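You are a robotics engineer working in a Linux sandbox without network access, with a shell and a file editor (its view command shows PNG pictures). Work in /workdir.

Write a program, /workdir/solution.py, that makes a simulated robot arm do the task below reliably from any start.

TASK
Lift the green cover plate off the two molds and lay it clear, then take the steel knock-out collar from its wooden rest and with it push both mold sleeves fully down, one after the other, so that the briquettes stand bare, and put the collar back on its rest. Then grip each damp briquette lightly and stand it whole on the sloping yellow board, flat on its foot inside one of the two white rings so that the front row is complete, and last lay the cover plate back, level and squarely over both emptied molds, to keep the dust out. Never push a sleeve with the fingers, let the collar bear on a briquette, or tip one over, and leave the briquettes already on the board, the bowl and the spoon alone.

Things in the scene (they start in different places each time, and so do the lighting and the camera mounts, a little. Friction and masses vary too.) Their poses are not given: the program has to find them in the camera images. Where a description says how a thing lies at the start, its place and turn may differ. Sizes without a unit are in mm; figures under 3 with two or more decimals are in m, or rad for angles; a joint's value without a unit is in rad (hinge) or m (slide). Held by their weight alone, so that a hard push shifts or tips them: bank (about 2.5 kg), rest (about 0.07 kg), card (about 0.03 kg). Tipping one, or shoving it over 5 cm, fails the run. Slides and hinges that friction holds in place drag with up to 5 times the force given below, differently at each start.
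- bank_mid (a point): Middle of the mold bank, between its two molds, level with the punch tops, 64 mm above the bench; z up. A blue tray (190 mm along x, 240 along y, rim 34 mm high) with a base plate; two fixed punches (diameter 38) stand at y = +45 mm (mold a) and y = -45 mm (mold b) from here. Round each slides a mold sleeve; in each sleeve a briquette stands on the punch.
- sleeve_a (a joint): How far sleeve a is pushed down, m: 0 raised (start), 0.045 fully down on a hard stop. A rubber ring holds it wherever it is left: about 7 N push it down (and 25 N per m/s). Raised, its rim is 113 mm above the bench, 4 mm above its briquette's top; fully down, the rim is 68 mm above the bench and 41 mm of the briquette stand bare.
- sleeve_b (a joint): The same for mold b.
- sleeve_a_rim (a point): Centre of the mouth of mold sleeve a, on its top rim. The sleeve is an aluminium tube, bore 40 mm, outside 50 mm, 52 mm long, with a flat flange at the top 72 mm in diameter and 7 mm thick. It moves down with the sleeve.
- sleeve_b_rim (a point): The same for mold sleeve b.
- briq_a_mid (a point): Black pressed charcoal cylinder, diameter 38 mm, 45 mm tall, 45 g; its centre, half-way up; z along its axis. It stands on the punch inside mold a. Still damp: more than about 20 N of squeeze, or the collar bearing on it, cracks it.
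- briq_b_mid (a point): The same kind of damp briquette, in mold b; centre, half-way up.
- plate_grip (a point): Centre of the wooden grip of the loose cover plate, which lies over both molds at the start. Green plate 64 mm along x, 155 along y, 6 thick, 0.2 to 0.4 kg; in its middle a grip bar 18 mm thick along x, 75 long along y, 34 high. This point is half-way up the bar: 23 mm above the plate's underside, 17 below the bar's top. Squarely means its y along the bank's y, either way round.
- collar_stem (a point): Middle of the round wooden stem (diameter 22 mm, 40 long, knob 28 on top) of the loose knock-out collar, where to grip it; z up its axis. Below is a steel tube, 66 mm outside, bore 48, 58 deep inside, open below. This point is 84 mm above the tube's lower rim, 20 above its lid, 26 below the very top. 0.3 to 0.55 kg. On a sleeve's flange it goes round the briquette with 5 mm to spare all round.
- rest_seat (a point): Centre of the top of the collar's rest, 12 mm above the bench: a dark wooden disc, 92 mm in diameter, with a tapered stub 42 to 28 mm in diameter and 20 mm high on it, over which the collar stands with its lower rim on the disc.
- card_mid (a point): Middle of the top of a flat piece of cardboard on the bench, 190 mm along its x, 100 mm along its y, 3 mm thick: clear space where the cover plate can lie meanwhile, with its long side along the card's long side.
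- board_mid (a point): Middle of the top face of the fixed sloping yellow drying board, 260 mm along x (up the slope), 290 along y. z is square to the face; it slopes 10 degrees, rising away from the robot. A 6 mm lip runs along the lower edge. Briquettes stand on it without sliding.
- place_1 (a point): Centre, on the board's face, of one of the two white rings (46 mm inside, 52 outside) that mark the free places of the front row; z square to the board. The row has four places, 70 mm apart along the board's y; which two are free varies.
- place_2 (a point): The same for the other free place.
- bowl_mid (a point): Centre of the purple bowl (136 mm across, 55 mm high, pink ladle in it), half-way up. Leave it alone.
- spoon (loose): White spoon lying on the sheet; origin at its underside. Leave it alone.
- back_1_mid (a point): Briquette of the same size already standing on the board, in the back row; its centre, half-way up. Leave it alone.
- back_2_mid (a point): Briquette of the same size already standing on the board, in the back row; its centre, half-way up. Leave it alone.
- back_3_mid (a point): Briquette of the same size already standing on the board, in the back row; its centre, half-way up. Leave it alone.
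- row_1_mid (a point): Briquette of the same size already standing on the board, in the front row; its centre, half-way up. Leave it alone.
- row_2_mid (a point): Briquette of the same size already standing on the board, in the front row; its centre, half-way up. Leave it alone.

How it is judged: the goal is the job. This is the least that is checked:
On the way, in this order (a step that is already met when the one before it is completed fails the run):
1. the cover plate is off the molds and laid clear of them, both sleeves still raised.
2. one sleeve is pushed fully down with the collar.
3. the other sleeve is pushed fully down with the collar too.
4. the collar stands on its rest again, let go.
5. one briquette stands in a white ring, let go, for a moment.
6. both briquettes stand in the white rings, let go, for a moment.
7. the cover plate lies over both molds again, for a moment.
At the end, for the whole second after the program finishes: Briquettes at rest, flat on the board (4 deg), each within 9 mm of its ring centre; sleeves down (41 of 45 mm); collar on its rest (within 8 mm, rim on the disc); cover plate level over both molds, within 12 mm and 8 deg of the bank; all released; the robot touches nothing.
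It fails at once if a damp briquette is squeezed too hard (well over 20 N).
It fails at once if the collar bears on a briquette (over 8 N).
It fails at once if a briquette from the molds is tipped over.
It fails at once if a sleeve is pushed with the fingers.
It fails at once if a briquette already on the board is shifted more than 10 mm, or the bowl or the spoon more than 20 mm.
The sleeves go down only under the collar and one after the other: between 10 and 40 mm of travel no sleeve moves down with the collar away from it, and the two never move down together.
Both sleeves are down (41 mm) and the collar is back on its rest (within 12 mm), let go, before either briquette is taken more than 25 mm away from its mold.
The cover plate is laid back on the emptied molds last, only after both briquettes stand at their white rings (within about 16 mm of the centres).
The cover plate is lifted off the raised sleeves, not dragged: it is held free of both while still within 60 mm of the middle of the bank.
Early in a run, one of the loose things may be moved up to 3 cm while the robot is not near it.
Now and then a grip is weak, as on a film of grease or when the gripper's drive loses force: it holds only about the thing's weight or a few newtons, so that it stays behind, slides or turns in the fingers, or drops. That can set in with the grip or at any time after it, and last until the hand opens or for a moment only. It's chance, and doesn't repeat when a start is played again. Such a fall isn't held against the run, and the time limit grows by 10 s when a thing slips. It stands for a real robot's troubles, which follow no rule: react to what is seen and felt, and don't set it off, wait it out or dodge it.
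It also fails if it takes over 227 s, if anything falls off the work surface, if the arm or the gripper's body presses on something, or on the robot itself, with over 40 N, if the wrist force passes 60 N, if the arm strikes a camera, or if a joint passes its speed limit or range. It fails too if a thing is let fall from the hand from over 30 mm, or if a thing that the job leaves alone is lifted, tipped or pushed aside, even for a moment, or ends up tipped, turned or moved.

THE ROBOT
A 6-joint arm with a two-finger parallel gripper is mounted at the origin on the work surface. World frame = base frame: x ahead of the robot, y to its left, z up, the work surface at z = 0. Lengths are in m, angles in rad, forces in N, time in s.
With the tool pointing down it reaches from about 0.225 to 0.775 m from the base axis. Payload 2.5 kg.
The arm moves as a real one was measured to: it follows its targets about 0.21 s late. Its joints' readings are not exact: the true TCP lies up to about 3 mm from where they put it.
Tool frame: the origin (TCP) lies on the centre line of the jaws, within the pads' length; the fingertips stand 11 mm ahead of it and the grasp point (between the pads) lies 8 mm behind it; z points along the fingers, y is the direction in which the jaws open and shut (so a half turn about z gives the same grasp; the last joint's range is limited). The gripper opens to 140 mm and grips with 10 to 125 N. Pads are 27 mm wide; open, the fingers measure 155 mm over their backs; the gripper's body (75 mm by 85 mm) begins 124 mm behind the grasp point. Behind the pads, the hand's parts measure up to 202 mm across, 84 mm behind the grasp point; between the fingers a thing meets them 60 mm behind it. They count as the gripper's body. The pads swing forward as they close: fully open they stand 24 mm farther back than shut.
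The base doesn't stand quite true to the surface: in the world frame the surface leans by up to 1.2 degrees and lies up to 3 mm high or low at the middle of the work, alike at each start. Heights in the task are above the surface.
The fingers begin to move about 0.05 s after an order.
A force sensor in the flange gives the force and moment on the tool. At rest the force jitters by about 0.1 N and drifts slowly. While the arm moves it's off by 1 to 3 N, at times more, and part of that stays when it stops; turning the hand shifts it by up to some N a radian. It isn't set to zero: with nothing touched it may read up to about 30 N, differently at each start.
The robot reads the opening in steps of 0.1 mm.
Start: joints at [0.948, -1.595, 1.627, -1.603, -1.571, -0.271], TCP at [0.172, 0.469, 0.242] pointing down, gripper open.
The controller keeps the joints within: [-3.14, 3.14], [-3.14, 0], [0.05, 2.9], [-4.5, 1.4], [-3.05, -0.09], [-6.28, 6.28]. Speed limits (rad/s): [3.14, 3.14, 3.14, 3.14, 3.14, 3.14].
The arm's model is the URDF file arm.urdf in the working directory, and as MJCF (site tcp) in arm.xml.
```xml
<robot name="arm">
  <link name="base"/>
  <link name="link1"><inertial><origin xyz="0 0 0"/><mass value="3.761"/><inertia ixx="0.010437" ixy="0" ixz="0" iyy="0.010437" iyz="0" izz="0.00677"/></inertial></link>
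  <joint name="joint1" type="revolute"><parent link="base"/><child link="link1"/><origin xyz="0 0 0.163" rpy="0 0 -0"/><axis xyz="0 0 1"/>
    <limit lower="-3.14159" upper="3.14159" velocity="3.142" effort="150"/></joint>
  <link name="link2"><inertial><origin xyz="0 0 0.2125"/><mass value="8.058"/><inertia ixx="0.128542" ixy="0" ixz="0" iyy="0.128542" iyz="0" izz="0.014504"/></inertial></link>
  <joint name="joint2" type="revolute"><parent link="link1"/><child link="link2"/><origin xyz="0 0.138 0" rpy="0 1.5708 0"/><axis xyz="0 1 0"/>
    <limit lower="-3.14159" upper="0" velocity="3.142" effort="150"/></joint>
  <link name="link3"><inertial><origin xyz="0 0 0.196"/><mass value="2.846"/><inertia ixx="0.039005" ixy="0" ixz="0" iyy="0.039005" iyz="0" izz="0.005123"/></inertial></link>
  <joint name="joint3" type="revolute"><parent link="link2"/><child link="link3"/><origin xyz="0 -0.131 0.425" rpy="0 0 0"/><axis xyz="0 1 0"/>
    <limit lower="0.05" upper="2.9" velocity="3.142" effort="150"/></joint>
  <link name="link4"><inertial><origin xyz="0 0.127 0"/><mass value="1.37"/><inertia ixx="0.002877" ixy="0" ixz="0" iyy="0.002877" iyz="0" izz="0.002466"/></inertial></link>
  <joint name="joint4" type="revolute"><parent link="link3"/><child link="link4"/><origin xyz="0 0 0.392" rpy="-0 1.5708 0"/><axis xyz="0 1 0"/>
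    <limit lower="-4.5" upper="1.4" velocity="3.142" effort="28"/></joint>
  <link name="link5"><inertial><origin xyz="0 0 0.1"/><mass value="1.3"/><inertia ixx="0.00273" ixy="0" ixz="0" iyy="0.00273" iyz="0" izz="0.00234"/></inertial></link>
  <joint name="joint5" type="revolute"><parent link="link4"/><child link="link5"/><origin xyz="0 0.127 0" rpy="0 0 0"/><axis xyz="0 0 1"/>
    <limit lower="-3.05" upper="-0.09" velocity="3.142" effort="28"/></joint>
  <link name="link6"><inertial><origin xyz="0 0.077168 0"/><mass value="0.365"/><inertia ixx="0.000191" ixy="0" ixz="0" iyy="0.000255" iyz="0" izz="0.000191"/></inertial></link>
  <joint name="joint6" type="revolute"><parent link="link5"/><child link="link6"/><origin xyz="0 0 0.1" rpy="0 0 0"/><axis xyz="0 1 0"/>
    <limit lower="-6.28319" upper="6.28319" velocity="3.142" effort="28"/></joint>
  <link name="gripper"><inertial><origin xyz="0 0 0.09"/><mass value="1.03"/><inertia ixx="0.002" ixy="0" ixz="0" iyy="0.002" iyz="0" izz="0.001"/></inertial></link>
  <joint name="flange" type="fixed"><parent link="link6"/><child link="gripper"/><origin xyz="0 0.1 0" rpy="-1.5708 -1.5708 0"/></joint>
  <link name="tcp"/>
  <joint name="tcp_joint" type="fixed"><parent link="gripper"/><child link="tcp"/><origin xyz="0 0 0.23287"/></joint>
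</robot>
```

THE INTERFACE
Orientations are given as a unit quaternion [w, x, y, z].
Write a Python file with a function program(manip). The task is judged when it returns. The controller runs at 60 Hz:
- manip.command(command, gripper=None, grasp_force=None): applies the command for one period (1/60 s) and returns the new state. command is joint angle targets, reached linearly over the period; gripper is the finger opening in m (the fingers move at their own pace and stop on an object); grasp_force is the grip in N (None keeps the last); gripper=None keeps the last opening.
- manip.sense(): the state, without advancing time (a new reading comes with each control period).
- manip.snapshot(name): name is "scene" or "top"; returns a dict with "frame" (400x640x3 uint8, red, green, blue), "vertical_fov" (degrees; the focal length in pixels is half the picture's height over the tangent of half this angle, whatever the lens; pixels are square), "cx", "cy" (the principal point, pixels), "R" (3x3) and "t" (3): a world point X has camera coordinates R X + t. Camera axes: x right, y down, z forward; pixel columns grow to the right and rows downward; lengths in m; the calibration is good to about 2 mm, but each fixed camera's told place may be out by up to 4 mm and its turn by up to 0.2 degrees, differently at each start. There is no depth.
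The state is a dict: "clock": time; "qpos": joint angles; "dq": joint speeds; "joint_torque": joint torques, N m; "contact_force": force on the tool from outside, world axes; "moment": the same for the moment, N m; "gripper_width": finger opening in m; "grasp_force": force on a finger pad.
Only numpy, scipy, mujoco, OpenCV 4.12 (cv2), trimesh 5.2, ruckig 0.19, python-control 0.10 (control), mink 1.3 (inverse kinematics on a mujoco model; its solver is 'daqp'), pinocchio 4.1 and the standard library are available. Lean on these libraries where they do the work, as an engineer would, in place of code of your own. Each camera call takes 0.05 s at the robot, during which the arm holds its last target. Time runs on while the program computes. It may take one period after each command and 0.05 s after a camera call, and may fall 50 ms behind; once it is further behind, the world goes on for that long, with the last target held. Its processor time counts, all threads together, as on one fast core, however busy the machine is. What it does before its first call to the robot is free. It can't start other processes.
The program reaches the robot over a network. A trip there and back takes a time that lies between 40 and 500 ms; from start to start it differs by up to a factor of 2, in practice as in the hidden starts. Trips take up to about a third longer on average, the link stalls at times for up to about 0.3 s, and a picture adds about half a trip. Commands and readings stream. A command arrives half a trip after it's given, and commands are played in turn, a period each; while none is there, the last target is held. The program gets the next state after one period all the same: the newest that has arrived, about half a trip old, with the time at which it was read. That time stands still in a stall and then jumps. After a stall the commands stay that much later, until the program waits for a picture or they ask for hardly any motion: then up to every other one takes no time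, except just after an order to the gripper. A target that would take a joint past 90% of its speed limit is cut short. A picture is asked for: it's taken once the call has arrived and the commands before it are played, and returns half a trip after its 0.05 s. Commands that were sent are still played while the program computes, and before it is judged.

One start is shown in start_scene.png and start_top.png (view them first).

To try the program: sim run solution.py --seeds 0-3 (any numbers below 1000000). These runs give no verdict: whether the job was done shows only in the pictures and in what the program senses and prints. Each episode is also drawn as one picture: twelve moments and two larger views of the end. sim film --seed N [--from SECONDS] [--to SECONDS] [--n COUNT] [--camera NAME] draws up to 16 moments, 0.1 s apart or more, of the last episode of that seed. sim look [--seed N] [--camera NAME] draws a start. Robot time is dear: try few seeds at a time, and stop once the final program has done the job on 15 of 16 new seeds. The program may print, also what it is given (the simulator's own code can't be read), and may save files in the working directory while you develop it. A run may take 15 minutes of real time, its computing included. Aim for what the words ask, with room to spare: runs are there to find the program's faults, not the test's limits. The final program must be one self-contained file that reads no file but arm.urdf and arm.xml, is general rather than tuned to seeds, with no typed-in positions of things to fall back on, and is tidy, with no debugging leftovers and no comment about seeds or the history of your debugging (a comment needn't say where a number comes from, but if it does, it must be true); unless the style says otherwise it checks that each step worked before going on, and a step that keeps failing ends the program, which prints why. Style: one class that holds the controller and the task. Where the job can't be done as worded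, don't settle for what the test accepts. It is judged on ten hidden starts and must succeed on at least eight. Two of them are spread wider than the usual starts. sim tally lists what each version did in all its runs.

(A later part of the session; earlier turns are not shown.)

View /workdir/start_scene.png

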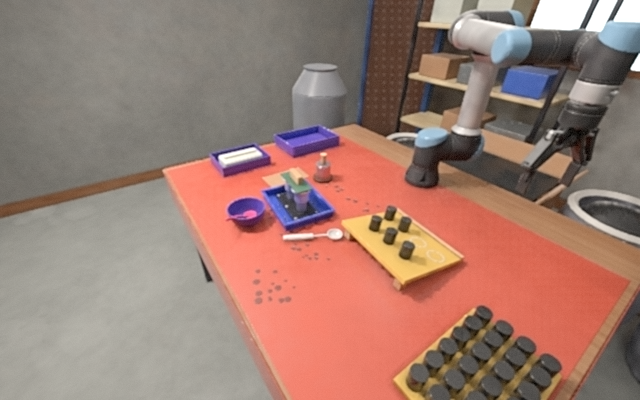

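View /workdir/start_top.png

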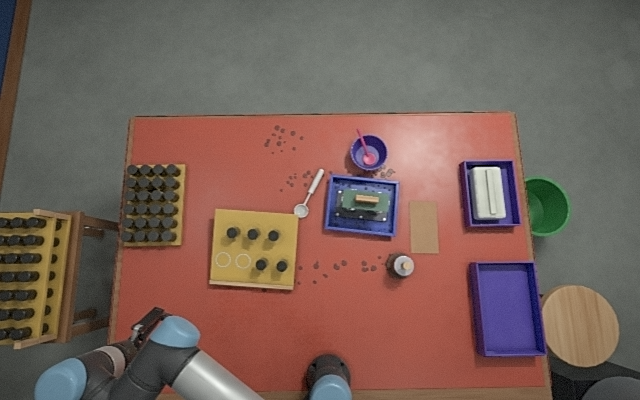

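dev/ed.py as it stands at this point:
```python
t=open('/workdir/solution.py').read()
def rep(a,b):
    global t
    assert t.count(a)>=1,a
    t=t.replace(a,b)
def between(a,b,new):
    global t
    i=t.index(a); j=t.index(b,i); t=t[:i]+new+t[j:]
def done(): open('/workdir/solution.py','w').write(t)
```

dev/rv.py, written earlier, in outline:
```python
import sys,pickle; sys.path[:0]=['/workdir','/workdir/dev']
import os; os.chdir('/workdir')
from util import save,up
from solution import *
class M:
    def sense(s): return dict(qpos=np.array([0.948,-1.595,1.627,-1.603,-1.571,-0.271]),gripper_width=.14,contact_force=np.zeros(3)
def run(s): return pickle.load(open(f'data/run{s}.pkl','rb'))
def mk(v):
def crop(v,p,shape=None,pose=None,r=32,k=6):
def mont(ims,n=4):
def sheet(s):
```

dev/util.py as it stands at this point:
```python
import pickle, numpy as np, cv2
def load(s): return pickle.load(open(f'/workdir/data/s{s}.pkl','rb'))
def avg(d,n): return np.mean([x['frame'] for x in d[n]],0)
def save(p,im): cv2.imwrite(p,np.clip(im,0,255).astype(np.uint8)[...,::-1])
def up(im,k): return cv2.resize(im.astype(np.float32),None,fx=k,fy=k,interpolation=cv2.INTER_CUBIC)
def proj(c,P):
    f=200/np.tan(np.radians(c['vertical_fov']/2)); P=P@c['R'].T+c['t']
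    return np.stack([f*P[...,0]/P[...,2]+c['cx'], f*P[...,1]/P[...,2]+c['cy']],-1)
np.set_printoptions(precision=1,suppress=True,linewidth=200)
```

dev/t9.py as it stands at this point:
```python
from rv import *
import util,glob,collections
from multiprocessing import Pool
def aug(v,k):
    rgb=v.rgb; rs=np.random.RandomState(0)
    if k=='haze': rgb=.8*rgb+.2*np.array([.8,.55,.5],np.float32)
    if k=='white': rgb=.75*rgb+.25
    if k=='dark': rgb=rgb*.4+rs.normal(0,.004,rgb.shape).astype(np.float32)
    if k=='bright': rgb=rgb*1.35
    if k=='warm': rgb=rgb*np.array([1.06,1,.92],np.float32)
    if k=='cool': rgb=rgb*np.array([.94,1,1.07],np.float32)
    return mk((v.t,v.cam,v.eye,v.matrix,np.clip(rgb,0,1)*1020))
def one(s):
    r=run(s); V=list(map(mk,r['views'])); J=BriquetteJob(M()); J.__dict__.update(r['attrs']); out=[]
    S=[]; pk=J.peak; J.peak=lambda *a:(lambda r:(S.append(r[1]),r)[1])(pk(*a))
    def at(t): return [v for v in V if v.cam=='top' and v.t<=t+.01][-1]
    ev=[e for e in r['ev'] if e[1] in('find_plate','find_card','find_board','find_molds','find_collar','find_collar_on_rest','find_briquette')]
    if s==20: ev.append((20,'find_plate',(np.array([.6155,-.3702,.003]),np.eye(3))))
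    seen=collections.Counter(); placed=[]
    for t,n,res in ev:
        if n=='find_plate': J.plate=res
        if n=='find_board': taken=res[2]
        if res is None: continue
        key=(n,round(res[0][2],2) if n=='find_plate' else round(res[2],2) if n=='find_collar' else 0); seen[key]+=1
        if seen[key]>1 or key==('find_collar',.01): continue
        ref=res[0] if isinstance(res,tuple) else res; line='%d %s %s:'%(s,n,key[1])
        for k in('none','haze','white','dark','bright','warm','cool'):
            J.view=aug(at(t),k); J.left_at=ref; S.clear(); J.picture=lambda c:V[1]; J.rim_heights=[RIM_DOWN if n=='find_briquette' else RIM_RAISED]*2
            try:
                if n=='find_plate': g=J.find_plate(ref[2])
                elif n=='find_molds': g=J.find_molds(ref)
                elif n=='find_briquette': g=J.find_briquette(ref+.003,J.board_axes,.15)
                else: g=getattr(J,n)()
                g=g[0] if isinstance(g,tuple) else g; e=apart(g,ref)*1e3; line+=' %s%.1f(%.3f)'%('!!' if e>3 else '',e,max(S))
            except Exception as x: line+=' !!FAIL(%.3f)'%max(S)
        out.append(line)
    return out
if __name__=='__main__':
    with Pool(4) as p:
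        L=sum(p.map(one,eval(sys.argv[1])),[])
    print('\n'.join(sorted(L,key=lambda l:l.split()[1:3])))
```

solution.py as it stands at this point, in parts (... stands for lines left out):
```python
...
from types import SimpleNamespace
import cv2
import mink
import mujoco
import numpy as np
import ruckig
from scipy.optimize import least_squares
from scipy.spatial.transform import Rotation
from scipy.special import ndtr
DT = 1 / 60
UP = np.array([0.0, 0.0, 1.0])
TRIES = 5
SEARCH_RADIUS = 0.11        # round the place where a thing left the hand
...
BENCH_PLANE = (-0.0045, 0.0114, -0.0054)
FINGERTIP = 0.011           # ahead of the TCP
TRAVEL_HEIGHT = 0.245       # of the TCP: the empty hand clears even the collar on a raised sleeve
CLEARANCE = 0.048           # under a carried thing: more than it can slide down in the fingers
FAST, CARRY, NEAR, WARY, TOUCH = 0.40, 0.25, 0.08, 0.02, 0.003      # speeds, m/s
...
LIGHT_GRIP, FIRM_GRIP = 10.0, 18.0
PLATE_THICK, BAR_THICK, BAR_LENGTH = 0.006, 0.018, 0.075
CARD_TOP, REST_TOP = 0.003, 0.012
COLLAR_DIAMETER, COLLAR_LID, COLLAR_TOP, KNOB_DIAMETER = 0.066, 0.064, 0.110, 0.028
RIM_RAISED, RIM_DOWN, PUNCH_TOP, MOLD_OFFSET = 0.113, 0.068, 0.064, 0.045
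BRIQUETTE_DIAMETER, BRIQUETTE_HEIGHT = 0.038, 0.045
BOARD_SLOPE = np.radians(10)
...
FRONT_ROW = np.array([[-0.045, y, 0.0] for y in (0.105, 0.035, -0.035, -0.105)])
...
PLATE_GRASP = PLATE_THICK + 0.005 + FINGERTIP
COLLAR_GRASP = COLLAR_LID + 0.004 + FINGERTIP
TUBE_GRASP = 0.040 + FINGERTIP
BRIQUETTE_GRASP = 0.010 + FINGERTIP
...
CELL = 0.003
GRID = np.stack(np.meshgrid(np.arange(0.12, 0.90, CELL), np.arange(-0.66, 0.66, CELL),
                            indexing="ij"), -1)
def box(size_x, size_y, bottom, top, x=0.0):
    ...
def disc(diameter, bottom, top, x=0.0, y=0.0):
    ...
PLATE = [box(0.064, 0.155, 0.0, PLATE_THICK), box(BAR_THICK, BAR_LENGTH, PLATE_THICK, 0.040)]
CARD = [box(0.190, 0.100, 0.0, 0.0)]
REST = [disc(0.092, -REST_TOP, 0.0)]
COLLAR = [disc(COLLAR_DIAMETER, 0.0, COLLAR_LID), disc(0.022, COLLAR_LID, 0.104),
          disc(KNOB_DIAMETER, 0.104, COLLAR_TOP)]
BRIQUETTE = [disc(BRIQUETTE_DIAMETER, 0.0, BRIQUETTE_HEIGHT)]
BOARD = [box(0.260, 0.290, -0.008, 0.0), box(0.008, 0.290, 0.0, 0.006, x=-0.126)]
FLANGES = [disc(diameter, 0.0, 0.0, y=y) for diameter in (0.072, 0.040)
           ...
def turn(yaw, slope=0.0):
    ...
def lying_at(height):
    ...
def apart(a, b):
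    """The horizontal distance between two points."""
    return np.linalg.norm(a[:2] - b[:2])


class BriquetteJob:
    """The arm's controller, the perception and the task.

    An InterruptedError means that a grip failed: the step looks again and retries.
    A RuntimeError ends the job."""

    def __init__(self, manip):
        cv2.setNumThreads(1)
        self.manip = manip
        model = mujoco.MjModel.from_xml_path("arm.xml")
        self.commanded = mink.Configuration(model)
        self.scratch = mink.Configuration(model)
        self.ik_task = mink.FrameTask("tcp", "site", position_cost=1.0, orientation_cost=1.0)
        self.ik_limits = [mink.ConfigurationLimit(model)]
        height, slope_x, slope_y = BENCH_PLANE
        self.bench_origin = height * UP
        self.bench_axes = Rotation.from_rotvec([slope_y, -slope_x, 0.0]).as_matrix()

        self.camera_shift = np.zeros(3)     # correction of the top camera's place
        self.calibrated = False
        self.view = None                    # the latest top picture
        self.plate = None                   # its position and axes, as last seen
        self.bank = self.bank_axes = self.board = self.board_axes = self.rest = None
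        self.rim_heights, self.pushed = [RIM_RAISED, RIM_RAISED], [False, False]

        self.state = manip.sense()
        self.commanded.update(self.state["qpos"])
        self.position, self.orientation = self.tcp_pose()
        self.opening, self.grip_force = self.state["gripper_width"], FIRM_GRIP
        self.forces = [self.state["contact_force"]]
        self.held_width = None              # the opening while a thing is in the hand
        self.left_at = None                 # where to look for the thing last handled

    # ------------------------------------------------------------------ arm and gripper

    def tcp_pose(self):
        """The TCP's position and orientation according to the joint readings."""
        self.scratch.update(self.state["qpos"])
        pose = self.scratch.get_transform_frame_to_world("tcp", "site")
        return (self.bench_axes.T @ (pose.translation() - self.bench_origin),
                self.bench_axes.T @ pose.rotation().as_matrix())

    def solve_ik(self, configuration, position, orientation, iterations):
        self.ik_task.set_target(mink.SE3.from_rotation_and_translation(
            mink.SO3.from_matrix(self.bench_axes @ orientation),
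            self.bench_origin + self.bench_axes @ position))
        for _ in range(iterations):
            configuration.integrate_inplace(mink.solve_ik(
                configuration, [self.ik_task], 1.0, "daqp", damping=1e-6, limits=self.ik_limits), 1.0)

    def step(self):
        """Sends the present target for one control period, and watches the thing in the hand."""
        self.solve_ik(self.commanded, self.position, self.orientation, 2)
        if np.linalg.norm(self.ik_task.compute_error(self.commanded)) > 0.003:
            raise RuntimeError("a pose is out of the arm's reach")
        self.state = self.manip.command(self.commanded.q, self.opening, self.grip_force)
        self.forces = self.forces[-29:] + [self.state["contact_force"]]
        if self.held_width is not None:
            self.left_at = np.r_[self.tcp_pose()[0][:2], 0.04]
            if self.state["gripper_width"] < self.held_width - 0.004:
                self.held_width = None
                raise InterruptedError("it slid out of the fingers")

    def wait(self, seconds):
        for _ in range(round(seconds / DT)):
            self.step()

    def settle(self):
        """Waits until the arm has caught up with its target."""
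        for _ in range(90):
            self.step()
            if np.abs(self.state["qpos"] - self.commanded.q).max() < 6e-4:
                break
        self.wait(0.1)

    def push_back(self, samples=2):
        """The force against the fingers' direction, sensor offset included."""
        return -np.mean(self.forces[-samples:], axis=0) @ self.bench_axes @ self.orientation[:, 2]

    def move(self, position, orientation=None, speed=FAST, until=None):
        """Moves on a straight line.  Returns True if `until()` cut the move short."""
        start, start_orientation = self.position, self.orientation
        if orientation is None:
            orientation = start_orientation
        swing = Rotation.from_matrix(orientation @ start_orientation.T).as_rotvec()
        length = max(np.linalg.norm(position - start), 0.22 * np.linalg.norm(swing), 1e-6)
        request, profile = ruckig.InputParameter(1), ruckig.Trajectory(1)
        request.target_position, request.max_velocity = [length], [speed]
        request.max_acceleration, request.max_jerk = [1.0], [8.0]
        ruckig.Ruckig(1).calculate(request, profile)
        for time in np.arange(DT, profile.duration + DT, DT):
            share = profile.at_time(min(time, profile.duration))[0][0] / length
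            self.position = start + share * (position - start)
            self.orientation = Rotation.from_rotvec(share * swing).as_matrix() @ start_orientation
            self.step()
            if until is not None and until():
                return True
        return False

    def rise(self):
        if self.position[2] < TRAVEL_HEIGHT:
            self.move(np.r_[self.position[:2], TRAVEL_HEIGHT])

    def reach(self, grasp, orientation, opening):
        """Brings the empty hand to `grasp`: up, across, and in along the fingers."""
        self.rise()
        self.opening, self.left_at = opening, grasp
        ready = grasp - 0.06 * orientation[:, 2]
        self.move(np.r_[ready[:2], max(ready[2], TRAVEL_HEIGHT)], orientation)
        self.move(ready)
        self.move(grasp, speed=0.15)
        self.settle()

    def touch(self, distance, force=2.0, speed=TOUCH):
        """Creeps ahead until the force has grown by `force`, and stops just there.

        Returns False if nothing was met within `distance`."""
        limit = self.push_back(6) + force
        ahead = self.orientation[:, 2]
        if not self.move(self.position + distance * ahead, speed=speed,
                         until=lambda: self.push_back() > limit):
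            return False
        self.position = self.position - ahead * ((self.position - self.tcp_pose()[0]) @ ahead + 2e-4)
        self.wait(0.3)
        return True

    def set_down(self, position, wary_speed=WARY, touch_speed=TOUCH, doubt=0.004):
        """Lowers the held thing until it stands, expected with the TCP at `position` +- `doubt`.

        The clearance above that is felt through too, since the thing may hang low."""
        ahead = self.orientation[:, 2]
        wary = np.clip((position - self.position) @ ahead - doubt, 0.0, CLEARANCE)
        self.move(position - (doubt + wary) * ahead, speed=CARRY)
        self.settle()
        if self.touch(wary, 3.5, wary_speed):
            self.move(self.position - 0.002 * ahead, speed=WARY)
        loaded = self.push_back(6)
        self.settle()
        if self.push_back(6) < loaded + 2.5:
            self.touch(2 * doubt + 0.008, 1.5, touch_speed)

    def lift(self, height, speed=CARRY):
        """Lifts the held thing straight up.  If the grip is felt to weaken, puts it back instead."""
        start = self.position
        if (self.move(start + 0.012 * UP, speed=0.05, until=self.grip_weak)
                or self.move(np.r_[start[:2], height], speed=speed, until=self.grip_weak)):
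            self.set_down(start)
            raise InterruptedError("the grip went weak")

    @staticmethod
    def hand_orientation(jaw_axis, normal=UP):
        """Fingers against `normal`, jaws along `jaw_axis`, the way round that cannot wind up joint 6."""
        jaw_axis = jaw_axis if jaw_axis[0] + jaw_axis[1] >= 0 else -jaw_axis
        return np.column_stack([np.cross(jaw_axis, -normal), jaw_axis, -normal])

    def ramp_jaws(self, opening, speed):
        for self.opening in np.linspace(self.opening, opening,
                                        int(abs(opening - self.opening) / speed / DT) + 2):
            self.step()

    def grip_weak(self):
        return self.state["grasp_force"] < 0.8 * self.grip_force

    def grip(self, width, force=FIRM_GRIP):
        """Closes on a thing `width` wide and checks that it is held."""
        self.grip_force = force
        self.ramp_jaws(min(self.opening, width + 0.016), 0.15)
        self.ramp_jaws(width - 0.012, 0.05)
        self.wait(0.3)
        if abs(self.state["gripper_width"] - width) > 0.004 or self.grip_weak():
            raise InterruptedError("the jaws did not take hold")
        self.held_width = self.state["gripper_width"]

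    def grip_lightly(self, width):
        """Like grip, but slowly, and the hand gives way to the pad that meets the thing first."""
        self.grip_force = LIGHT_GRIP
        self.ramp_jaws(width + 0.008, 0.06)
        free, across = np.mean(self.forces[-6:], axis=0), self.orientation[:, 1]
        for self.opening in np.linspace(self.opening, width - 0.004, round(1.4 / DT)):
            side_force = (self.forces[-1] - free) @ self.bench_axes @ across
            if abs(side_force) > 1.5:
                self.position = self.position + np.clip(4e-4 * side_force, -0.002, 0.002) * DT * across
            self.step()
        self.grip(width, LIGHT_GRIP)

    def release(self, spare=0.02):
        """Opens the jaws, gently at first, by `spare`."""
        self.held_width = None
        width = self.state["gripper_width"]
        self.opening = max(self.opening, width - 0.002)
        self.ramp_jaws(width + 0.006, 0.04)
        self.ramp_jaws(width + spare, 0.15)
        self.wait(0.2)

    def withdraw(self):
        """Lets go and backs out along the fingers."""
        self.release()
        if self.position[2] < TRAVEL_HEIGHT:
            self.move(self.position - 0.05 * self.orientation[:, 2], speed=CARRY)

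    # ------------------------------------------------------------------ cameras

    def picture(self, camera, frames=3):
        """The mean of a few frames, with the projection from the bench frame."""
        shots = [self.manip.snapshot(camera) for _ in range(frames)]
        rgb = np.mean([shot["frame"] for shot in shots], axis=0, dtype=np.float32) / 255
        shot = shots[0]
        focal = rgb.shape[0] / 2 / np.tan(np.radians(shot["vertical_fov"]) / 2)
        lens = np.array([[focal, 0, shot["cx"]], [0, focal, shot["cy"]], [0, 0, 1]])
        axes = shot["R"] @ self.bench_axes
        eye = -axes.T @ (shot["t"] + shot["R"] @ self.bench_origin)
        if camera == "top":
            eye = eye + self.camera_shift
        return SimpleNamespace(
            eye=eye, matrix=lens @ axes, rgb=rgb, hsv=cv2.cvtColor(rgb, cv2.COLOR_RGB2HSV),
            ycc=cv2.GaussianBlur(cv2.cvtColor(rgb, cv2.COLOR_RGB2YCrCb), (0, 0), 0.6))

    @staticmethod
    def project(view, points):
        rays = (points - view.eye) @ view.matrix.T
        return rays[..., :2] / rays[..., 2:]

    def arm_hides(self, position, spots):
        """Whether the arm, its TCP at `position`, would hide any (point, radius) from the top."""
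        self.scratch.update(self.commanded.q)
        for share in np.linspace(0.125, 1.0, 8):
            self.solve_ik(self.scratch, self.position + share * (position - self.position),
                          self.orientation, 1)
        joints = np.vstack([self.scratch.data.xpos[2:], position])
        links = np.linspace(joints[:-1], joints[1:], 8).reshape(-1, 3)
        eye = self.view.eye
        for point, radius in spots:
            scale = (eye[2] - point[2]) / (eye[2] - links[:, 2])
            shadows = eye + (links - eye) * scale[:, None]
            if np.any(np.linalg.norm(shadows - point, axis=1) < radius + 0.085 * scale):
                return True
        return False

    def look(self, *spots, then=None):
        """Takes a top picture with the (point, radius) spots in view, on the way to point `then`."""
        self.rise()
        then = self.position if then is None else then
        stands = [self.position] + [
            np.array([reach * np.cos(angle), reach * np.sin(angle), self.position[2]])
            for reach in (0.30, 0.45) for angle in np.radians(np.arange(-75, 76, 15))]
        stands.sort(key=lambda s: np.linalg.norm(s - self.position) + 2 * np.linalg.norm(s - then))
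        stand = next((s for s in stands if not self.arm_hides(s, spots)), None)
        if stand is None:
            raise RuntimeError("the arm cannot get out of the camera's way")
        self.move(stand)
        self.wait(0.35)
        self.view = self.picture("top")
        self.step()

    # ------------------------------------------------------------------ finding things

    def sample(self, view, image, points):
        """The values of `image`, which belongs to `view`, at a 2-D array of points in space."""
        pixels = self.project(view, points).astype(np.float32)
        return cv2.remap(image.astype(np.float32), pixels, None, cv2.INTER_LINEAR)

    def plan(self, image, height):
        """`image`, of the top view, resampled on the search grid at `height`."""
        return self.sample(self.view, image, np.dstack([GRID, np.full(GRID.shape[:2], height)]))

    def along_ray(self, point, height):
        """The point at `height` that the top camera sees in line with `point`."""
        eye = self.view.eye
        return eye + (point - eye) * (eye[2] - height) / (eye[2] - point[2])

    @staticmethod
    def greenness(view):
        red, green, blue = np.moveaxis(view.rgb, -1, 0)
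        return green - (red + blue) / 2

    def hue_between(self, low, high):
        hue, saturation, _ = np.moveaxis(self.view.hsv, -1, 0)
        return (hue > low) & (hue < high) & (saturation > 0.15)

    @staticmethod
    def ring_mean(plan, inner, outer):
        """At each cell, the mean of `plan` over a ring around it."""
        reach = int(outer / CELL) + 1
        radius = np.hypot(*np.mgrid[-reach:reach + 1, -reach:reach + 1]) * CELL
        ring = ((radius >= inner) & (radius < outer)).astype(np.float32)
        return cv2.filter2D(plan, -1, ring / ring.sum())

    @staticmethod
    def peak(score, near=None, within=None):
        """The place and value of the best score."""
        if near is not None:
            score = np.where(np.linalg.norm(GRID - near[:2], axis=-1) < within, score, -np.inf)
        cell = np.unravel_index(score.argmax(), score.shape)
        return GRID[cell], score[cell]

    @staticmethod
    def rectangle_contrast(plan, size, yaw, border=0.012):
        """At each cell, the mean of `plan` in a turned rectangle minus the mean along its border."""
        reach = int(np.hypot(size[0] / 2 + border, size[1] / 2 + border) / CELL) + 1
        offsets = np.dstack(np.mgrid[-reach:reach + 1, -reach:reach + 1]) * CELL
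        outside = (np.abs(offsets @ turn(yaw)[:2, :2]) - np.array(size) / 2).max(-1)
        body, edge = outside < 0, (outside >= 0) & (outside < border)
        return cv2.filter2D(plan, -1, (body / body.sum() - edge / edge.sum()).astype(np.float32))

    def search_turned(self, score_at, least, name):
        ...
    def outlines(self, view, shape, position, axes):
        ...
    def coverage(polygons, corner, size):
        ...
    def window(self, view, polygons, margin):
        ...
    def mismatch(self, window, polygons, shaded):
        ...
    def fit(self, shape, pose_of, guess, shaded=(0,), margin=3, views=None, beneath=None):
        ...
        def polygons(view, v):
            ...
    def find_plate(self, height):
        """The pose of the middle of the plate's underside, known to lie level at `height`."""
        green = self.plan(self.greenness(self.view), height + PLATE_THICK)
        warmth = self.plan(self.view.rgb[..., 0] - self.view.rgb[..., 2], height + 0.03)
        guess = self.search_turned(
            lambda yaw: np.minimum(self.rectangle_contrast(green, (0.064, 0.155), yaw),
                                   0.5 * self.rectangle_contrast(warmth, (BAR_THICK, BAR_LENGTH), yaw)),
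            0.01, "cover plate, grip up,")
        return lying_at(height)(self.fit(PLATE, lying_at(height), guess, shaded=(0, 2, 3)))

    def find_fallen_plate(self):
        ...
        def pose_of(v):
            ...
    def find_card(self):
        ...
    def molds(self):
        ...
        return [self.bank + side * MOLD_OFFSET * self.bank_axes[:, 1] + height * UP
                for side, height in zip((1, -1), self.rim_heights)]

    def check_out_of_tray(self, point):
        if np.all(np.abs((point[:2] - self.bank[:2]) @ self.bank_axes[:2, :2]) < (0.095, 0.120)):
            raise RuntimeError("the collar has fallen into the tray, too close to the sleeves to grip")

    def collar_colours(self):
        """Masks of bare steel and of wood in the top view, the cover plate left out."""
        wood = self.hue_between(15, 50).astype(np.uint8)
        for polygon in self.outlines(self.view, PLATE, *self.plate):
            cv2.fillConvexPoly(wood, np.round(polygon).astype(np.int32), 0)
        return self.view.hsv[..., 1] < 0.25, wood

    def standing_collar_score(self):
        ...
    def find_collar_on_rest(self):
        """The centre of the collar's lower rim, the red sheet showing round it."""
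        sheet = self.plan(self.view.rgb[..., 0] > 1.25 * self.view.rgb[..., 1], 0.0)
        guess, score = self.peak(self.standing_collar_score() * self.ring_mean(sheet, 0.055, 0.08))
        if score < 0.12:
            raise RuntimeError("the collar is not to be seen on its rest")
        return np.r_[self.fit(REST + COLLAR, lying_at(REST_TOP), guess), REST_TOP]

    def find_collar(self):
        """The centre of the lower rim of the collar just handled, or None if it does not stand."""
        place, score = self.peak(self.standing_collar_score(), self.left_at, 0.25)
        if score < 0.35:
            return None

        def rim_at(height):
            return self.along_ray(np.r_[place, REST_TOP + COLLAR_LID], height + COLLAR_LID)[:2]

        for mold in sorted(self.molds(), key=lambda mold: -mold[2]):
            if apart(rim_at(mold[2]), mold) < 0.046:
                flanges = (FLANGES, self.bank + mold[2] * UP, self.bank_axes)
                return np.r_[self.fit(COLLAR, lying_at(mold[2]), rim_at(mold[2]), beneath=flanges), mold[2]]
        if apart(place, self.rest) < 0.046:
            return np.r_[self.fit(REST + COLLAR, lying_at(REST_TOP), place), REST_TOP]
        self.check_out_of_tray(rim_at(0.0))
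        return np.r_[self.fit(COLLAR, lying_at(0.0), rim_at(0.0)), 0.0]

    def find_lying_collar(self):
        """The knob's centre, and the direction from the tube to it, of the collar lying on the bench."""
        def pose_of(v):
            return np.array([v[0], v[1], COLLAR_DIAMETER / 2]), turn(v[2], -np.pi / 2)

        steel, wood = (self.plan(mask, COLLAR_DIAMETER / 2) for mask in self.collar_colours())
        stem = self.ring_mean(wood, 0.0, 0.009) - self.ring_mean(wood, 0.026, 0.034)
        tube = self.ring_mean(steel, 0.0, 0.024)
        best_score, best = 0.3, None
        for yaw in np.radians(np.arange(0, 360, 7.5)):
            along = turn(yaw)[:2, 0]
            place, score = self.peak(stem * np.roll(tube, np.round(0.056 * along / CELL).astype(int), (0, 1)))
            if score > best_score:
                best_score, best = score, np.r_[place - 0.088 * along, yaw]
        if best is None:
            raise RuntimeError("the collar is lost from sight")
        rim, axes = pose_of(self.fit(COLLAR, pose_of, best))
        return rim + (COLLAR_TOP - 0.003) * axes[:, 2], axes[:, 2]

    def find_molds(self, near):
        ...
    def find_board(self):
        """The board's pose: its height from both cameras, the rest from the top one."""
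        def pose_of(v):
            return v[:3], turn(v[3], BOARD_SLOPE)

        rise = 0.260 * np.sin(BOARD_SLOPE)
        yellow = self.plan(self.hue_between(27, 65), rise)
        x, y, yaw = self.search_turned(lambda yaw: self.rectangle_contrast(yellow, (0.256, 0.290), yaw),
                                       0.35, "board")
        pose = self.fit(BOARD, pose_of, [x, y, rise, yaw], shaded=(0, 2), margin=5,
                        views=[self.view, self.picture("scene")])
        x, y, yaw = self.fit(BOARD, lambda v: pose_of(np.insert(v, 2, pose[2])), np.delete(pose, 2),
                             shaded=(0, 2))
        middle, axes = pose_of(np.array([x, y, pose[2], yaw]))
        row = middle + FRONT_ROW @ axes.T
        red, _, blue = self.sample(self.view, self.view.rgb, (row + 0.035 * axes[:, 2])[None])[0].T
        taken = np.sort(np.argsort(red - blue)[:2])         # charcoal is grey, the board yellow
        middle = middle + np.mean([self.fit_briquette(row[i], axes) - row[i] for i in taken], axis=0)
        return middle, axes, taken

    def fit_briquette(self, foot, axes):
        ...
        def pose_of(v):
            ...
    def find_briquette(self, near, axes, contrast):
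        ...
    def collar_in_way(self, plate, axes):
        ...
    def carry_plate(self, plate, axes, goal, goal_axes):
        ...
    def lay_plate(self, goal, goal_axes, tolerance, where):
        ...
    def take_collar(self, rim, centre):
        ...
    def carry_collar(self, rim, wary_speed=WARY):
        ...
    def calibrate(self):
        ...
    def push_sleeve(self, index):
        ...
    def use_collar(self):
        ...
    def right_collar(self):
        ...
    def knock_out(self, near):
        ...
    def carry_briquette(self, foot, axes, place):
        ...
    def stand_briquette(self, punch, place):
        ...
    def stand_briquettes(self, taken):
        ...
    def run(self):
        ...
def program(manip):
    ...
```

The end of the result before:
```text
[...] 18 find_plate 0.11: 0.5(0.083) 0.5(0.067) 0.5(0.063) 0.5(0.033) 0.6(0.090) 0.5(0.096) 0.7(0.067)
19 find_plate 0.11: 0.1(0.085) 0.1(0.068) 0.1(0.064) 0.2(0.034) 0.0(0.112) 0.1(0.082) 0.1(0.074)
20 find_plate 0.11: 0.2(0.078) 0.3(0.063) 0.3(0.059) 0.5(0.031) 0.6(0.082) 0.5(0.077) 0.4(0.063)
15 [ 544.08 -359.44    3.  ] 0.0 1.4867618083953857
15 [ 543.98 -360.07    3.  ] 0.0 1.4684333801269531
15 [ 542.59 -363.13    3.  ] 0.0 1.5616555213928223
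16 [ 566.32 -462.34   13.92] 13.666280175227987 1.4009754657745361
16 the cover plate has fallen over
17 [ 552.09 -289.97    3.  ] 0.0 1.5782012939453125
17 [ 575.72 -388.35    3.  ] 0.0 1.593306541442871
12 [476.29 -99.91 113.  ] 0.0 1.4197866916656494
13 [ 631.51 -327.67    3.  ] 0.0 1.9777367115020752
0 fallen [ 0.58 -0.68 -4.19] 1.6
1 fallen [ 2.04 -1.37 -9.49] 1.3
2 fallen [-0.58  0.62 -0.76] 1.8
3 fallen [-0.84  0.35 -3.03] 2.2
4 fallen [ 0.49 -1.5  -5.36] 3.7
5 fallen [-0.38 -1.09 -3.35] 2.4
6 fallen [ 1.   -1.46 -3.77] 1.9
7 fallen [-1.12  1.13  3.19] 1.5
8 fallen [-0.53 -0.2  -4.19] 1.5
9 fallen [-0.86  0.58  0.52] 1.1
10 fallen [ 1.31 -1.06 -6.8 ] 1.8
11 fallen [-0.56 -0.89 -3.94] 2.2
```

```bash
cd /workdir/dev; python3 - <<'E'
from ed import *
between("    def collar_colours","    def find_collar(self)",'''    def steel(self):
        """Mask of what is grey in the top view, the cover plate left out."""
        mask = (self.view.hsv[..., 1] < 0.25).astype(np.uint8)
        for polygon in self.outlines(self.view, PLATE, *self.plate):
            cv2.fillConvexPoly(mask, np.round(polygon).astype(np.int32), 0)
        return mask

    def standing_collar_score(self):
        """A plan of how well a collar at the rest's height would fit: a wooden knob on a grey disc."""
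        red, green, blue = np.moveaxis(self.view.rgb, -1, 0)
        knob = 1.0
        for tint, full in ((red - blue, 0.10), (green - blue, 0.05)):
            plan = self.plan(tint / (red + 0.02), REST_TOP + COLLAR_TOP)
            contrast = self.ring_mean(plan, 0.0, 0.010) - self.ring_mean(plan, 0.020, 0.026)
            knob = np.minimum(knob, np.maximum(contrast / full, 0.0))
        lid = self.ring_mean(self.plan(self.steel(), REST_TOP + COLLAR_LID), 0.018, 0.030)
        board_near = self.ring_mean(self.plan(self.hue_between(38, 65), REST_TOP + COLLAR_LID), 0.035, 0.06)
        return knob * lid ** 2 * np.clip(1 - 4 * board_near, 0, 1)

    def find_collar_on_rest(self):
        """The centre of the collar's lower rim, the red sheet showing round it."""
        sheet = self.plan(self.view.rgb[..., 0] > 1.15 * self.view.rgb[..., 1], 0.0)
        guess, score = self.peak(self.standing_collar_score() * self.ring_mean(sheet, 0.055, 0.08))
        if score < 0.12:
            raise RuntimeError("the collar is not to be seen on its rest")
        return np.r_[self.fit(REST + COLLAR, lying_at(REST_TOP), guess), REST_TOP]

''')
rep("steel, wood = (self.plan(mask, COLLAR_DIAMETER / 2) for mask in self.collar_colours())","steel, wood = (self.plan(mask, COLLAR_DIAMETER / 2) for mask in (self.steel(), self.hue_between(15, 50)))")
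rep("def rectangle_contrast(plan, size, yaw, border=0.012):","def rectangle_contrast(plan, size, yaw, border_weight=1.0):")
rep('''        reach = int(np.hypot(size[0] / 2 + b''','''        border = 0.012
        reach = int(np.hypot(size[0] / 2 + b''')
rep("(body / body.sum() - edge / edge.sum())","(body / body.sum() - border_weight * edge / edge.sum())")
rep("(0.256, 0.290), yaw),","(0.256, 0.290), yaw, 0.5),")
rep('0.01, "cover plate, grip up,"','0.013, "cover plate, grip up,"')
done()
E
OMP_NUM_THREADS=1 python3 t9.py "(7,8,12,13,15,17,18,19,20)" | grep -e collar -e board
python3 - <<'E'
from rv import *
r=run(18); J.__dict__.update(r['attrs']); V=list(map(mk,r['views'])); J.plate=[e[2] for e in r['ev'] if e[1]=='find_plate'][-1]
J.view=min(V,key=lambda v:abs(v.t-38)); J.left_at=np.array([.476,-.258,.04]); print(J.peak(J.standing_collar_score(),J.left_at,.25),J.find_lying_collar())
import util
class M2(M):
    def snapshot(s,n): s.k+=1; return s.d[n][s.k%4]
for s in range(12):
    m=M2(); m.k=0; m.d=util.load(s); J=BriquetteJob(m); J.view=J.picture('top'); J.plate=J.find_plate(RIM_RAISED)
    sc=J.standing_collar_score(); p=J.find_collar_on_rest(); d=np.linalg.norm(GRID-p[:2],axis=-1); print(s,J.plate[0]*1e3,J.find_card()[0]*1e3,p*1e3,sc[d<.02].max().round(2),sc[d>.04].max().round(2),J.find_board()[::2])
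E
```

```text
7 find_board 0: 0.0(0.849) 0.1(0.900) 0.2(0.830) 0.5(0.848) 0.1(0.834) 0.0(0.867) 0.0(0.829)
8 find_board 0: 0.0(0.830) 0.0(0.847) 0.0(0.811) 0.1(0.823) 0.1(0.828) 0.0(0.850) 0.0(0.808)
12 find_board 0: 0.0(0.866) 0.0(0.891) 0.0(0.849) 0.1(0.860) 0.0(0.852) 0.0(0.883) 0.0(0.845)
13 find_board 0: 0.0(0.831) 0.0(0.875) 0.1(0.807) 0.1(0.827) 0.4(0.805) 0.1(0.861) 0.1(0.801)
15 find_board 0: 0.0(0.873) 0.0(0.881) 0.0(0.847) 0.2(0.851) 0.0(0.872) 0.0(0.876) 0.0(0.845)
17 find_board 0: 0.3(0.862) 0.3(0.872) 0.3(0.791) 0.2(0.846) !!355.1(0.702) 0.4(0.898) 0.5(0.746)
18 find_board 0: 0.0(0.909) 0.0(0.925) 0.0(0.891) 0.1(0.904) 0.3(0.895) 0.0(0.934) 0.0(0.889)
19 find_board 0: 0.0(0.902) 0.0(0.902) 0.1(0.877) 0.1(0.883) 0.1(0.897) 0.0(0.908) 0.0(0.874)
20 find_board 0: 0.0(0.844) 0.0(0.875) 0.0(0.824) 0.0(0.834) 0.0(0.827) 0.0(0.869) 0.0(0.817)
15 find_collar 0.07: !!27.3(0.970) !!6.0(0.824) !!FAIL(1.000) !!27.5(0.841) !!27.8(0.970) !!40.7(0.863) !!22.5(1.000)
15 find_collar 0.0: !!153.1(0.976) !!206.4(0.995) !!149.3(1.000) !!150.8(0.956) !!153.2(0.976) !!152.9(1.000) 0.0(0.960)
17 find_collar 0.0: !!231.4(0.974) !!231.4(0.865) !!223.3(0.956) !!231.5(0.936) !!231.4(0.974) !!231.4(0.973) !!231.5(0.988)
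18 find_collar 0.0: 0.0(0.999) 0.0(0.997) 0.0(1.000) 0.1(0.999) 0.0(0.999) 0.1(0.974) 0.1(1.000)
19 find_collar 0.0: 0.0(1.000) !!195.3(1.000) !!211.8(1.000) !!195.0(0.999) 0.7(1.000) !!195.0(1.000) 0.0(1.000)
7 find_collar 0.11: 0.0(1.000) 0.1(1.000) 0.1(1.000) 0.1(1.000) 0.0(1.000) !!79.7(0.990) 0.0(1.000)
8 find_collar 0.11: 1.1(1.000) 1.0(1.000) 1.1(1.000) 1.0(1.000) 1.3(1.000) 1.0(1.000) 1.1(1.000)
12 find_collar 0.11: 0.0(1.000) 0.0(1.000) 0.0(1.000) 0.1(1.000) 0.1(1.000) !!77.5(1.000) 0.0(1.000)
13 find_collar 0.11: !!89.6(1.000) !!89.6(1.000) !!110.9(1.000) !!89.5(1.000) !!89.5(1.000) !!89.5(1.000) !!89.6(1.000)
15 find_collar 0.11: 0.1(1.000) 0.1(1.000) !!FAIL(1.000) 0.1(1.000) 0.1(1.000) !!91.3(1.000) 0.1(1.000)
17 find_collar 0.11: 0.8(1.000) 0.8(1.000) 0.8(1.000) 0.8(1.000) 0.8(1.000) !!81.0(0.969) 0.8(1.000)
18 find_collar 0.11: 0.0(1.000) !!73.5(1.000) 0.0(1.000) 0.0(1.000) 0.0(1.000) !!73.5(1.000) 0.0(1.000)
19 find_collar 0.11: 0.6(1.000) !!81.7(1.000) 0.7(1.000) 0.4(1.000) 0.7(1.000) !!82.0(1.000) !!9.1(1.000)
7 find_collar_on_rest 0: 0.0(0.593) !!174.5(0.615) 0.0(0.590) !!182.2(0.577) !!182.0(0.587) !!182.2(0.601) 0.1(0.637)
8 find_collar_on_rest 0: 0.1(0.949) 0.0(0.883) 0.1(0.949) 0.2(0.958) 0.4(0.791) 0.0(0.699) 0.0(0.983)
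12 find_collar_on_rest 0: 0.0(0.977) 0.0(0.839) 0.1(0.961) 0.2(0.927) 0.3(0.973) 0.1(0.661) 0.1(0.981)
13 find_collar_on_rest 0: 0.0(0.995) 0.0(0.933) 0.0(1.000) 0.0(0.990) 0.0(0.980) 0.0(0.647) 0.0(1.000)
15 find_collar_on_rest 0: 0.0(0.783) 0.1(0.691) 0.1(0.816) 0.2(0.760) 0.3(0.873) !!301.1(0.614) 0.1(0.880)
17 find_collar_on_rest 0: !!267.4(0.617) !!1020.4(0.689) 0.0(0.648) !!267.4(0.616) !!267.6(0.617) !!1019.2(0.627) 0.0(0.674)
18 find_collar_on_rest 0: 0.0(0.878) 0.0(0.624) 0.1(0.768) 0.1(0.851) 0.3(0.639) !!306.5(0.620) 0.1(0.896)
19 find_collar_on_rest 0: 0.0(0.868) 0.0(0.791) 0.0(0.779) 0.1(0.886) 1.0(0.673) 0.0(0.730) 0.1(0.795)
20 find_collar_on_rest 0: 0.0(0.794) 0.0(0.608) 0.1(0.848) 0.1(0.776) 0.2(0.872) !!273.4(0.653) 0.1(0.883)
(array([ 0.55, -0.19]), np.float32(1.0)) (array([ 0.22, -0.07,  0.03]), array([ 1.  , -0.04,  0.  ]))
0 [ 567.17 -165.67  113.  ] [ 490.87 -382.03    3.  ] [ 309.6  -299.34   12.  ] 0.97 1.0 (array([0.46, 0.24, 0.05]), array([0, 2]))
1 [ 593.71 -101.09  113.  ] [ 582.12 -375.02    3.  ] [ 364.54 -359.75   12.  ] 0.73 1.0 (array([0.49, 0.28, 0.04]), array([0, 2]))
2 [ 575.02 -186.9   113.  ] [ 520.31 -396.26    3.  ] [ 345.12 -360.24   12.  ] 0.78 1.0 (array([0.53, 0.34, 0.05]), array([2, 3]))
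3 [ 561.94 -176.13  113.  ] [ 602.4  -377.97    3.  ] [ 407.78 -435.96   12.  ] 0.65 1.0 (array([0.53, 0.27, 0.04]), array([1, 3]))
4 [ 456.87 -102.69  113.  ] [ 505.21 -333.54    3.  ] [ 345.   -287.57   12.  ] 0.97 1.0 (array([0.44, 0.33, 0.04]), array([0, 3]))
5 [587.57 -27.89 113.  ] [ 660.49 -262.16    3.  ] [ 510.51 -249.71   12.  ] 0.96 1.0 (array([0.56, 0.31, 0.05]), array([1, 2]))
6 [554.4  -67.22 113.  ] [ 540.93 -327.72    3.  ] [ 386.77 -312.93   12.  ] 0.84 1.0 (array([0.55, 0.3 , 0.04]), array([1, 2]))
7 [465.19 -79.15 113.  ] [ 595.3  -330.71    3.  ] [ 546.07 -417.48   12.  ] 0.62 1.0 (array([0.61, 0.31, 0.05]), array([1, 3]))
8 [448.26  41.15 113.  ] [ 575.76 -399.03    3.  ] [ 378.31 -328.88   12.  ] 0.98 1.0 (array([0.48, 0.35, 0.04]), array([0, 2]))
9 [508.23 -36.41 113.  ] [ 574.87 -417.68    3.  ] [ 424.38 -423.59   12.  ] 0.8 1.0 (array([0.59, 0.33, 0.05]), array([1, 2]))
10 [ 644.04 -113.48  113.  ] [ 617.57 -316.54    3.  ] [ 444.5  -327.21   12.  ] 0.9 1.0 (array([0.64, 0.31, 0.04]), array([0, 2]))
11 [ 406.71 -188.02  113.  ] [ 592.66 -405.06    3.  ] [ 359.43 -408.4    12.  ] 0.84 1.0 (array([0.62, 0.33, 0.04]), array([1, 3]))
```

```bash
cd /workdir/dev; python3 - <<'E'
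from ed import *
between("        knob = 1.0\n","        board_near",'''        tests = []
        for tint, wood in ((red - blue, 0.16), (green - blue, 0.08)):
            plan = self.plan(tint / (red + 0.1) / wood, REST_TOP + COLLAR_TOP)
            middle = self.ring_mean(plan, 0.0, 0.010)
            tests += [middle, 1.5 * (middle - np.maximum(self.ring_mean(plan, 0.020, 0.026), 0))]
        knob = np.clip(np.min(tests, axis=0), 0, 1)
        lid = self.ring_mean(self.plan(self.steel(), REST_TOP + COLLAR_LID), 0.018, 0.030)
''')
rep("knob * lid ** 2 *","knob * lid *")
done()
E
OMP_NUM_THREADS=1 python3 t9.py "(7,8,12,13,15,17,18,19,20)" | grep -e collar
cat > t10.py <<'E'
from rv import *
import glob
for s in (1,2,3,4,5,6,7,8,10,11,12,13,15,17,18,19):
    r=run(s); V=[mk(v) for v in r['views'] if v[1]=='top']; pl=[e for e in r['ev'] if e[1]=='find_plate']; o=[]
    for v in V[:-1]:
        J.view=v; c=[e[2] for e in pl if e[0]<v.t+1.5]; J.plate=c[-1]
        sc=J.standing_collar_score(); p,a=J.peak(sc); sc[np.linalg.norm(GRID-p,axis=-1)<.04]=0; q,b=J.peak(sc); o.append('%.2f/%.2f'%(a,b)+(str(q) if b>.3 else ''))
    print(s,*o)
E
python3 t10.py
```

```text
15 find_collar 0.07: !!27.3(0.985) 1.4(0.804) !!27.3(0.939) !!27.5(0.917) !!27.8(0.985) 1.4(0.765) !!27.3(0.963)
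15 find_collar 0.0: 0.0(0.887) 0.0(0.898) 0.1(0.727) 0.2(0.769) 0.3(0.887) !!247.8(0.752) !!139.8(0.600)
17 find_collar 0.0: 0.0(0.778) 0.0(0.485) 0.0(0.710) 0.1(0.704) 0.0(0.749) !!231.4(0.625) 0.0(0.714)
18 find_collar 0.0: 0.0(0.999) 0.0(0.987) 0.0(0.681) 0.1(0.866) 0.0(0.999) 0.1(0.987) 0.0(0.440)
19 find_collar 0.0: 0.0(1.000) 0.0(0.961) 0.0(0.850) 0.1(0.984) 0.7(1.000) 0.0(0.943) 0.0(0.657)
7 find_collar 0.11: 0.0(1.000) 0.1(1.000) 0.1(1.000) 0.1(1.000) 0.0(1.000) 0.1(0.971) 0.0(0.910)
8 find_collar 0.11: 1.1(1.000) 1.0(1.000) 1.0(0.947) 1.0(1.000) 1.2(0.686) 1.0(1.000) 1.0(0.717)
12 find_collar 0.11: 0.0(1.000) 0.0(1.000) 0.0(0.909) 0.1(1.000) 0.1(1.000) 0.1(0.999) 0.0(0.727)
13 find_collar 0.11: 0.3(1.000) 0.3(1.000) 0.4(0.975) 0.4(0.996) 0.3(1.000) 0.3(0.948) 0.4(0.780)
15 find_collar 0.11: 0.1(1.000) 0.1(1.000) 0.1(0.787) 0.1(0.956) 0.1(1.000) 0.1(1.000) 0.1(0.526)
17 find_collar 0.11: 0.8(1.000) 0.8(1.000) 0.8(0.977) 0.8(1.000) 0.8(1.000) 0.8(0.917) 0.8(0.794)
18 find_collar 0.11: 0.0(1.000) 0.0(1.000) 0.0(0.814) 0.0(0.960) 0.0(0.690) 0.0(1.000) 0.0(0.522)
19 find_collar 0.11: 0.6(1.000) 0.6(1.000) 0.5(0.965) 0.4(1.000) 0.7(1.000) 0.6(0.966) 0.4(0.811)
7 find_collar_on_rest 0: 0.0(0.714) 0.0(0.538) 0.0(0.498) 0.1(0.623) 0.0(0.686) 0.0(0.530) 0.0(0.626)
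8 find_collar_on_rest 0: 0.1(0.965) 0.0(0.866) 0.1(0.814) 0.2(0.970) 0.4(0.505) 0.0(0.835) 0.0(0.536)
12 find_collar_on_rest 0: 0.0(0.961) 0.0(0.911) 0.0(0.800) 0.2(0.948) 0.3(0.976) 0.1(0.809) 0.1(0.675)
13 find_collar_on_rest 0: 0.0(0.989) 0.0(0.941) 0.0(0.920) 0.0(0.982) 0.0(0.990) 0.0(0.805) 0.0(0.764)
15 find_collar_on_rest 0: 0.0(0.841) 0.1(0.737) 0.1(0.673) 0.2(0.760) 0.3(0.827) 0.1(0.636) 0.1(0.576)
17 find_collar_on_rest 0: 0.0(0.602) !!1072.1(0.434) 0.0(0.554) !!942.9(0.524) 0.0(0.571) !!1021.4(0.441) 0.0(0.594)
18 find_collar_on_rest 0: 0.0(0.885) 0.1(0.658) 0.0(0.638) 0.1(0.799) 0.3(0.675) 0.0(0.639) 0.1(0.498)
19 find_collar_on_rest 0: 0.0(0.902) 0.0(0.872) 0.0(0.717) 0.1(0.911) 1.0(0.701) 0.0(0.812) 0.1(0.688)
20 find_collar_on_rest 0: 0.0(0.888) 0.0(0.695) 0.1(0.712) 0.1(0.777) 0.2(0.903) 0.1(0.572) 0.1(0.715)
1 0.84/0.32[0.12 0.6 ] 0.83/0.36[ 0.21 -0.11] 0.50/0.36[ 0.12 -0.3 ] 0.82/0.40[0.13 0.12] 1.00/0.36[ 0.2  -0.11] 0.80/0.40[0.13 0.12] 0.80/0.38[0.13 0.11] 0.82/0.40[ 0.17 -0.01] 0.82/0.37[ 0.12 -0.15] 0.82/0.37[ 0.12 -0.15] 0.37/0.35[ 0.46 -0.28]
2 0.86/0.58[0.13 0.62] 0.86/0.37[0.24 0.11] 0.86/0.29 0.86/0.29 1.00/0.67[ 0.47 -0.31] 0.88/0.24 0.88/0.22 0.85/0.43[0.17 0.  ] 0.85/0.42[0.17 0.  ] 0.85/0.42[0.17 0.  ] 0.61/0.31[ 0.37 -0.44]
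3 0.77/0.25 0.77/0.33[0.22 0.11] 0.77/0.46[ 0.19 -0.43] 0.78/0.32[ 0.19 -0.42] 1.00/0.33[0.21 0.11] 0.78/0.20 0.78/0.20 0.79/0.37[ 0.16 -0.  ] 0.78/0.37[ 0.16 -0.  ] 0.79/0.44[ 0.12 -0.14] 0.84/0.47[ 0.19 -0.43]
4 0.96/0.25 0.97/0.27 0.96/0.56[0.14 0.08] 0.95/0.57[0.14 0.08] 1.00/0.17 0.97/0.55[0.14 0.08] 0.97/0.57[0.14 0.08] 0.98/0.32[ 0.16 -0.01] 0.98/0.31[ 0.15 -0.01] 0.98/0.31[ 0.15 -0.01] 0.98/0.28
5 0.98/0.64[0.2  0.46] 0.96/0.35[0.35 0.42] 0.92/0.26 0.90/0.34[ 0.2  -0.43] 1.00/0.34[0.34 0.42]
6 0.89/0.41[ 0.68 -0.55] 0.89/0.41[ 0.68 -0.55] 0.89/0.47[0.12 0.11] 0.86/0.45[0.15 0.07] 1.00/0.41[ 0.68 -0.55] 0.84/0.46[0.15 0.07] 0.84/0.50[0.15 0.07] 0.90/0.41[ 0.68 -0.55] 0.90/0.41[ 0.68 -0.55] 0.89/0.40[ 0.68 -0.55] 0.89/0.41[ 0.68 -0.55]
7 0.76/0.35[0.17 0.66] 0.76/0.27 0.77/0.26 0.76/0.26 1.00/0.36[ 0.31 -0.18] 0.77/0.23 0.76/0.39[ 0.16 -0.01] 0.76/0.38[ 0.16 -0.01] 0.75/0.44[ 0.2  -0.25] 0.75/0.29
8 0.98/0.45[0.12 0.62] 0.99/0.40[0.26 0.2 ] 1.00/0.31[0.12 0.12] 0.98/0.43[0.15 0.07] 1.00/0.33[0.27 0.17] 0.98/0.44[0.15 0.07] 0.99/0.43[ 0.16 -0.01] 0.99/0.43[ 0.15 -0.01] 0.99/0.42[ 0.24 -0.03] 0.99/0.43[ 0.12 -0.15]
10 0.95/0.37[0.68 0.64] 0.94/0.36[0.43 0.26] 0.94/0.58[0.12 0.11] 0.94/0.42[0.14 0.07] 0.99/0.36[0.68 0.64] 0.95/0.40[0.14 0.06] 0.95/0.38[0.14 0.07] 0.95/0.37[0.68 0.64] 0.95/0.35[0.68 0.64] 0.96/0.33[0.68 0.64] 0.39/0.34[0.68 0.59]
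11 0.86/0.25 0.85/0.35[ 0.31 -0.05] 0.83/0.47[ 0.19 -0.44] 0.83/0.47[ 0.19 -0.44] 0.82/0.34[0.15 0.03] 1.00/0.56[ 0.36 -0.39] 0.83/0.32[0.15 0.03] 0.82/0.34[0.15 0.03] 0.88/0.59[ 0.4  -0.12] 0.88/0.63[ 0.41 -0.12] 0.87/0.68[ 0.4  -0.12]
12 0.99/0.56[0.12 0.62] 0.99/0.39[ 0.32 -0.05] 0.98/0.40[0.12 0.12] 0.98/0.39[0.12 0.12] 0.98/0.38[0.12 0.12] 0.99/0.27 1.00/0.39[ 0.3  -0.06] 0.96/0.27 0.96/0.56[0.47 0.01] 0.52/0.43[ 0.13 -0.13] 0.97/0.43[ 0.17 -0.21] 0.97/0.35[ 0.32 -0.04]
13 0.99/0.64[0.47 0.49] 0.99/0.64[0.47 0.49] 0.99/0.62[0.47 0.49] 0.99/0.63[0.47 0.49] 1.00/0.63[0.47 0.49] 0.99/0.62[0.47 0.49] 0.99/0.61[0.47 0.49] 0.99/0.63[0.47 0.49] 0.62/0.40[0.52 0.49] 0.99/0.63[0.47 0.49] 0.63/0.38[0.52 0.49]
15 0.90/0.48[0.64 0.6 ] 0.90/0.48[0.68 0.64] 0.90/0.48[0.64 0.6 ] 0.90/0.49[0.64 0.59] 0.89/0.48[0.69 0.63] 1.00/0.48[0.64 0.6 ] 0.98/0.52[0.68 0.64] 0.98/0.52[0.68 0.64] 0.94/0.55[0.64 0.65] 0.95/0.53[0.68 0.64]
17 0.75/0.64[ 0.42 -0.42] 0.65/0.41[0.68 0.64] 0.66/0.42[0.68 0.64] 0.65/0.42[0.68 0.64] 0.65/0.42[0.68 0.64] 0.78/0.41[0.68 0.64] 1.00/0.42[0.64 0.55] 0.60/0.41[0.69 0.59] 0.61/0.41[0.69 0.59]
18 0.93/0.19 0.92/0.33[0.21 0.11] 0.92/0.40[0.12 0.12] 0.89/0.40[0.15 0.06] 0.62/0.37[ 0.28 -0.18] 1.00/0.24 1.00/0.42[ 0.26 -0.37] 0.87/0.40[0.15 0.06]
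19 0.96/0.40[0.69 0.59] 0.97/0.38[0.69 0.59] 0.82/0.40[0.14 0.1 ] 0.96/0.40[0.69 0.59] 1.00/0.38[0.69 0.59] 1.00/0.42[0.69 0.59] 0.96/0.40[0.68 0.59]
```

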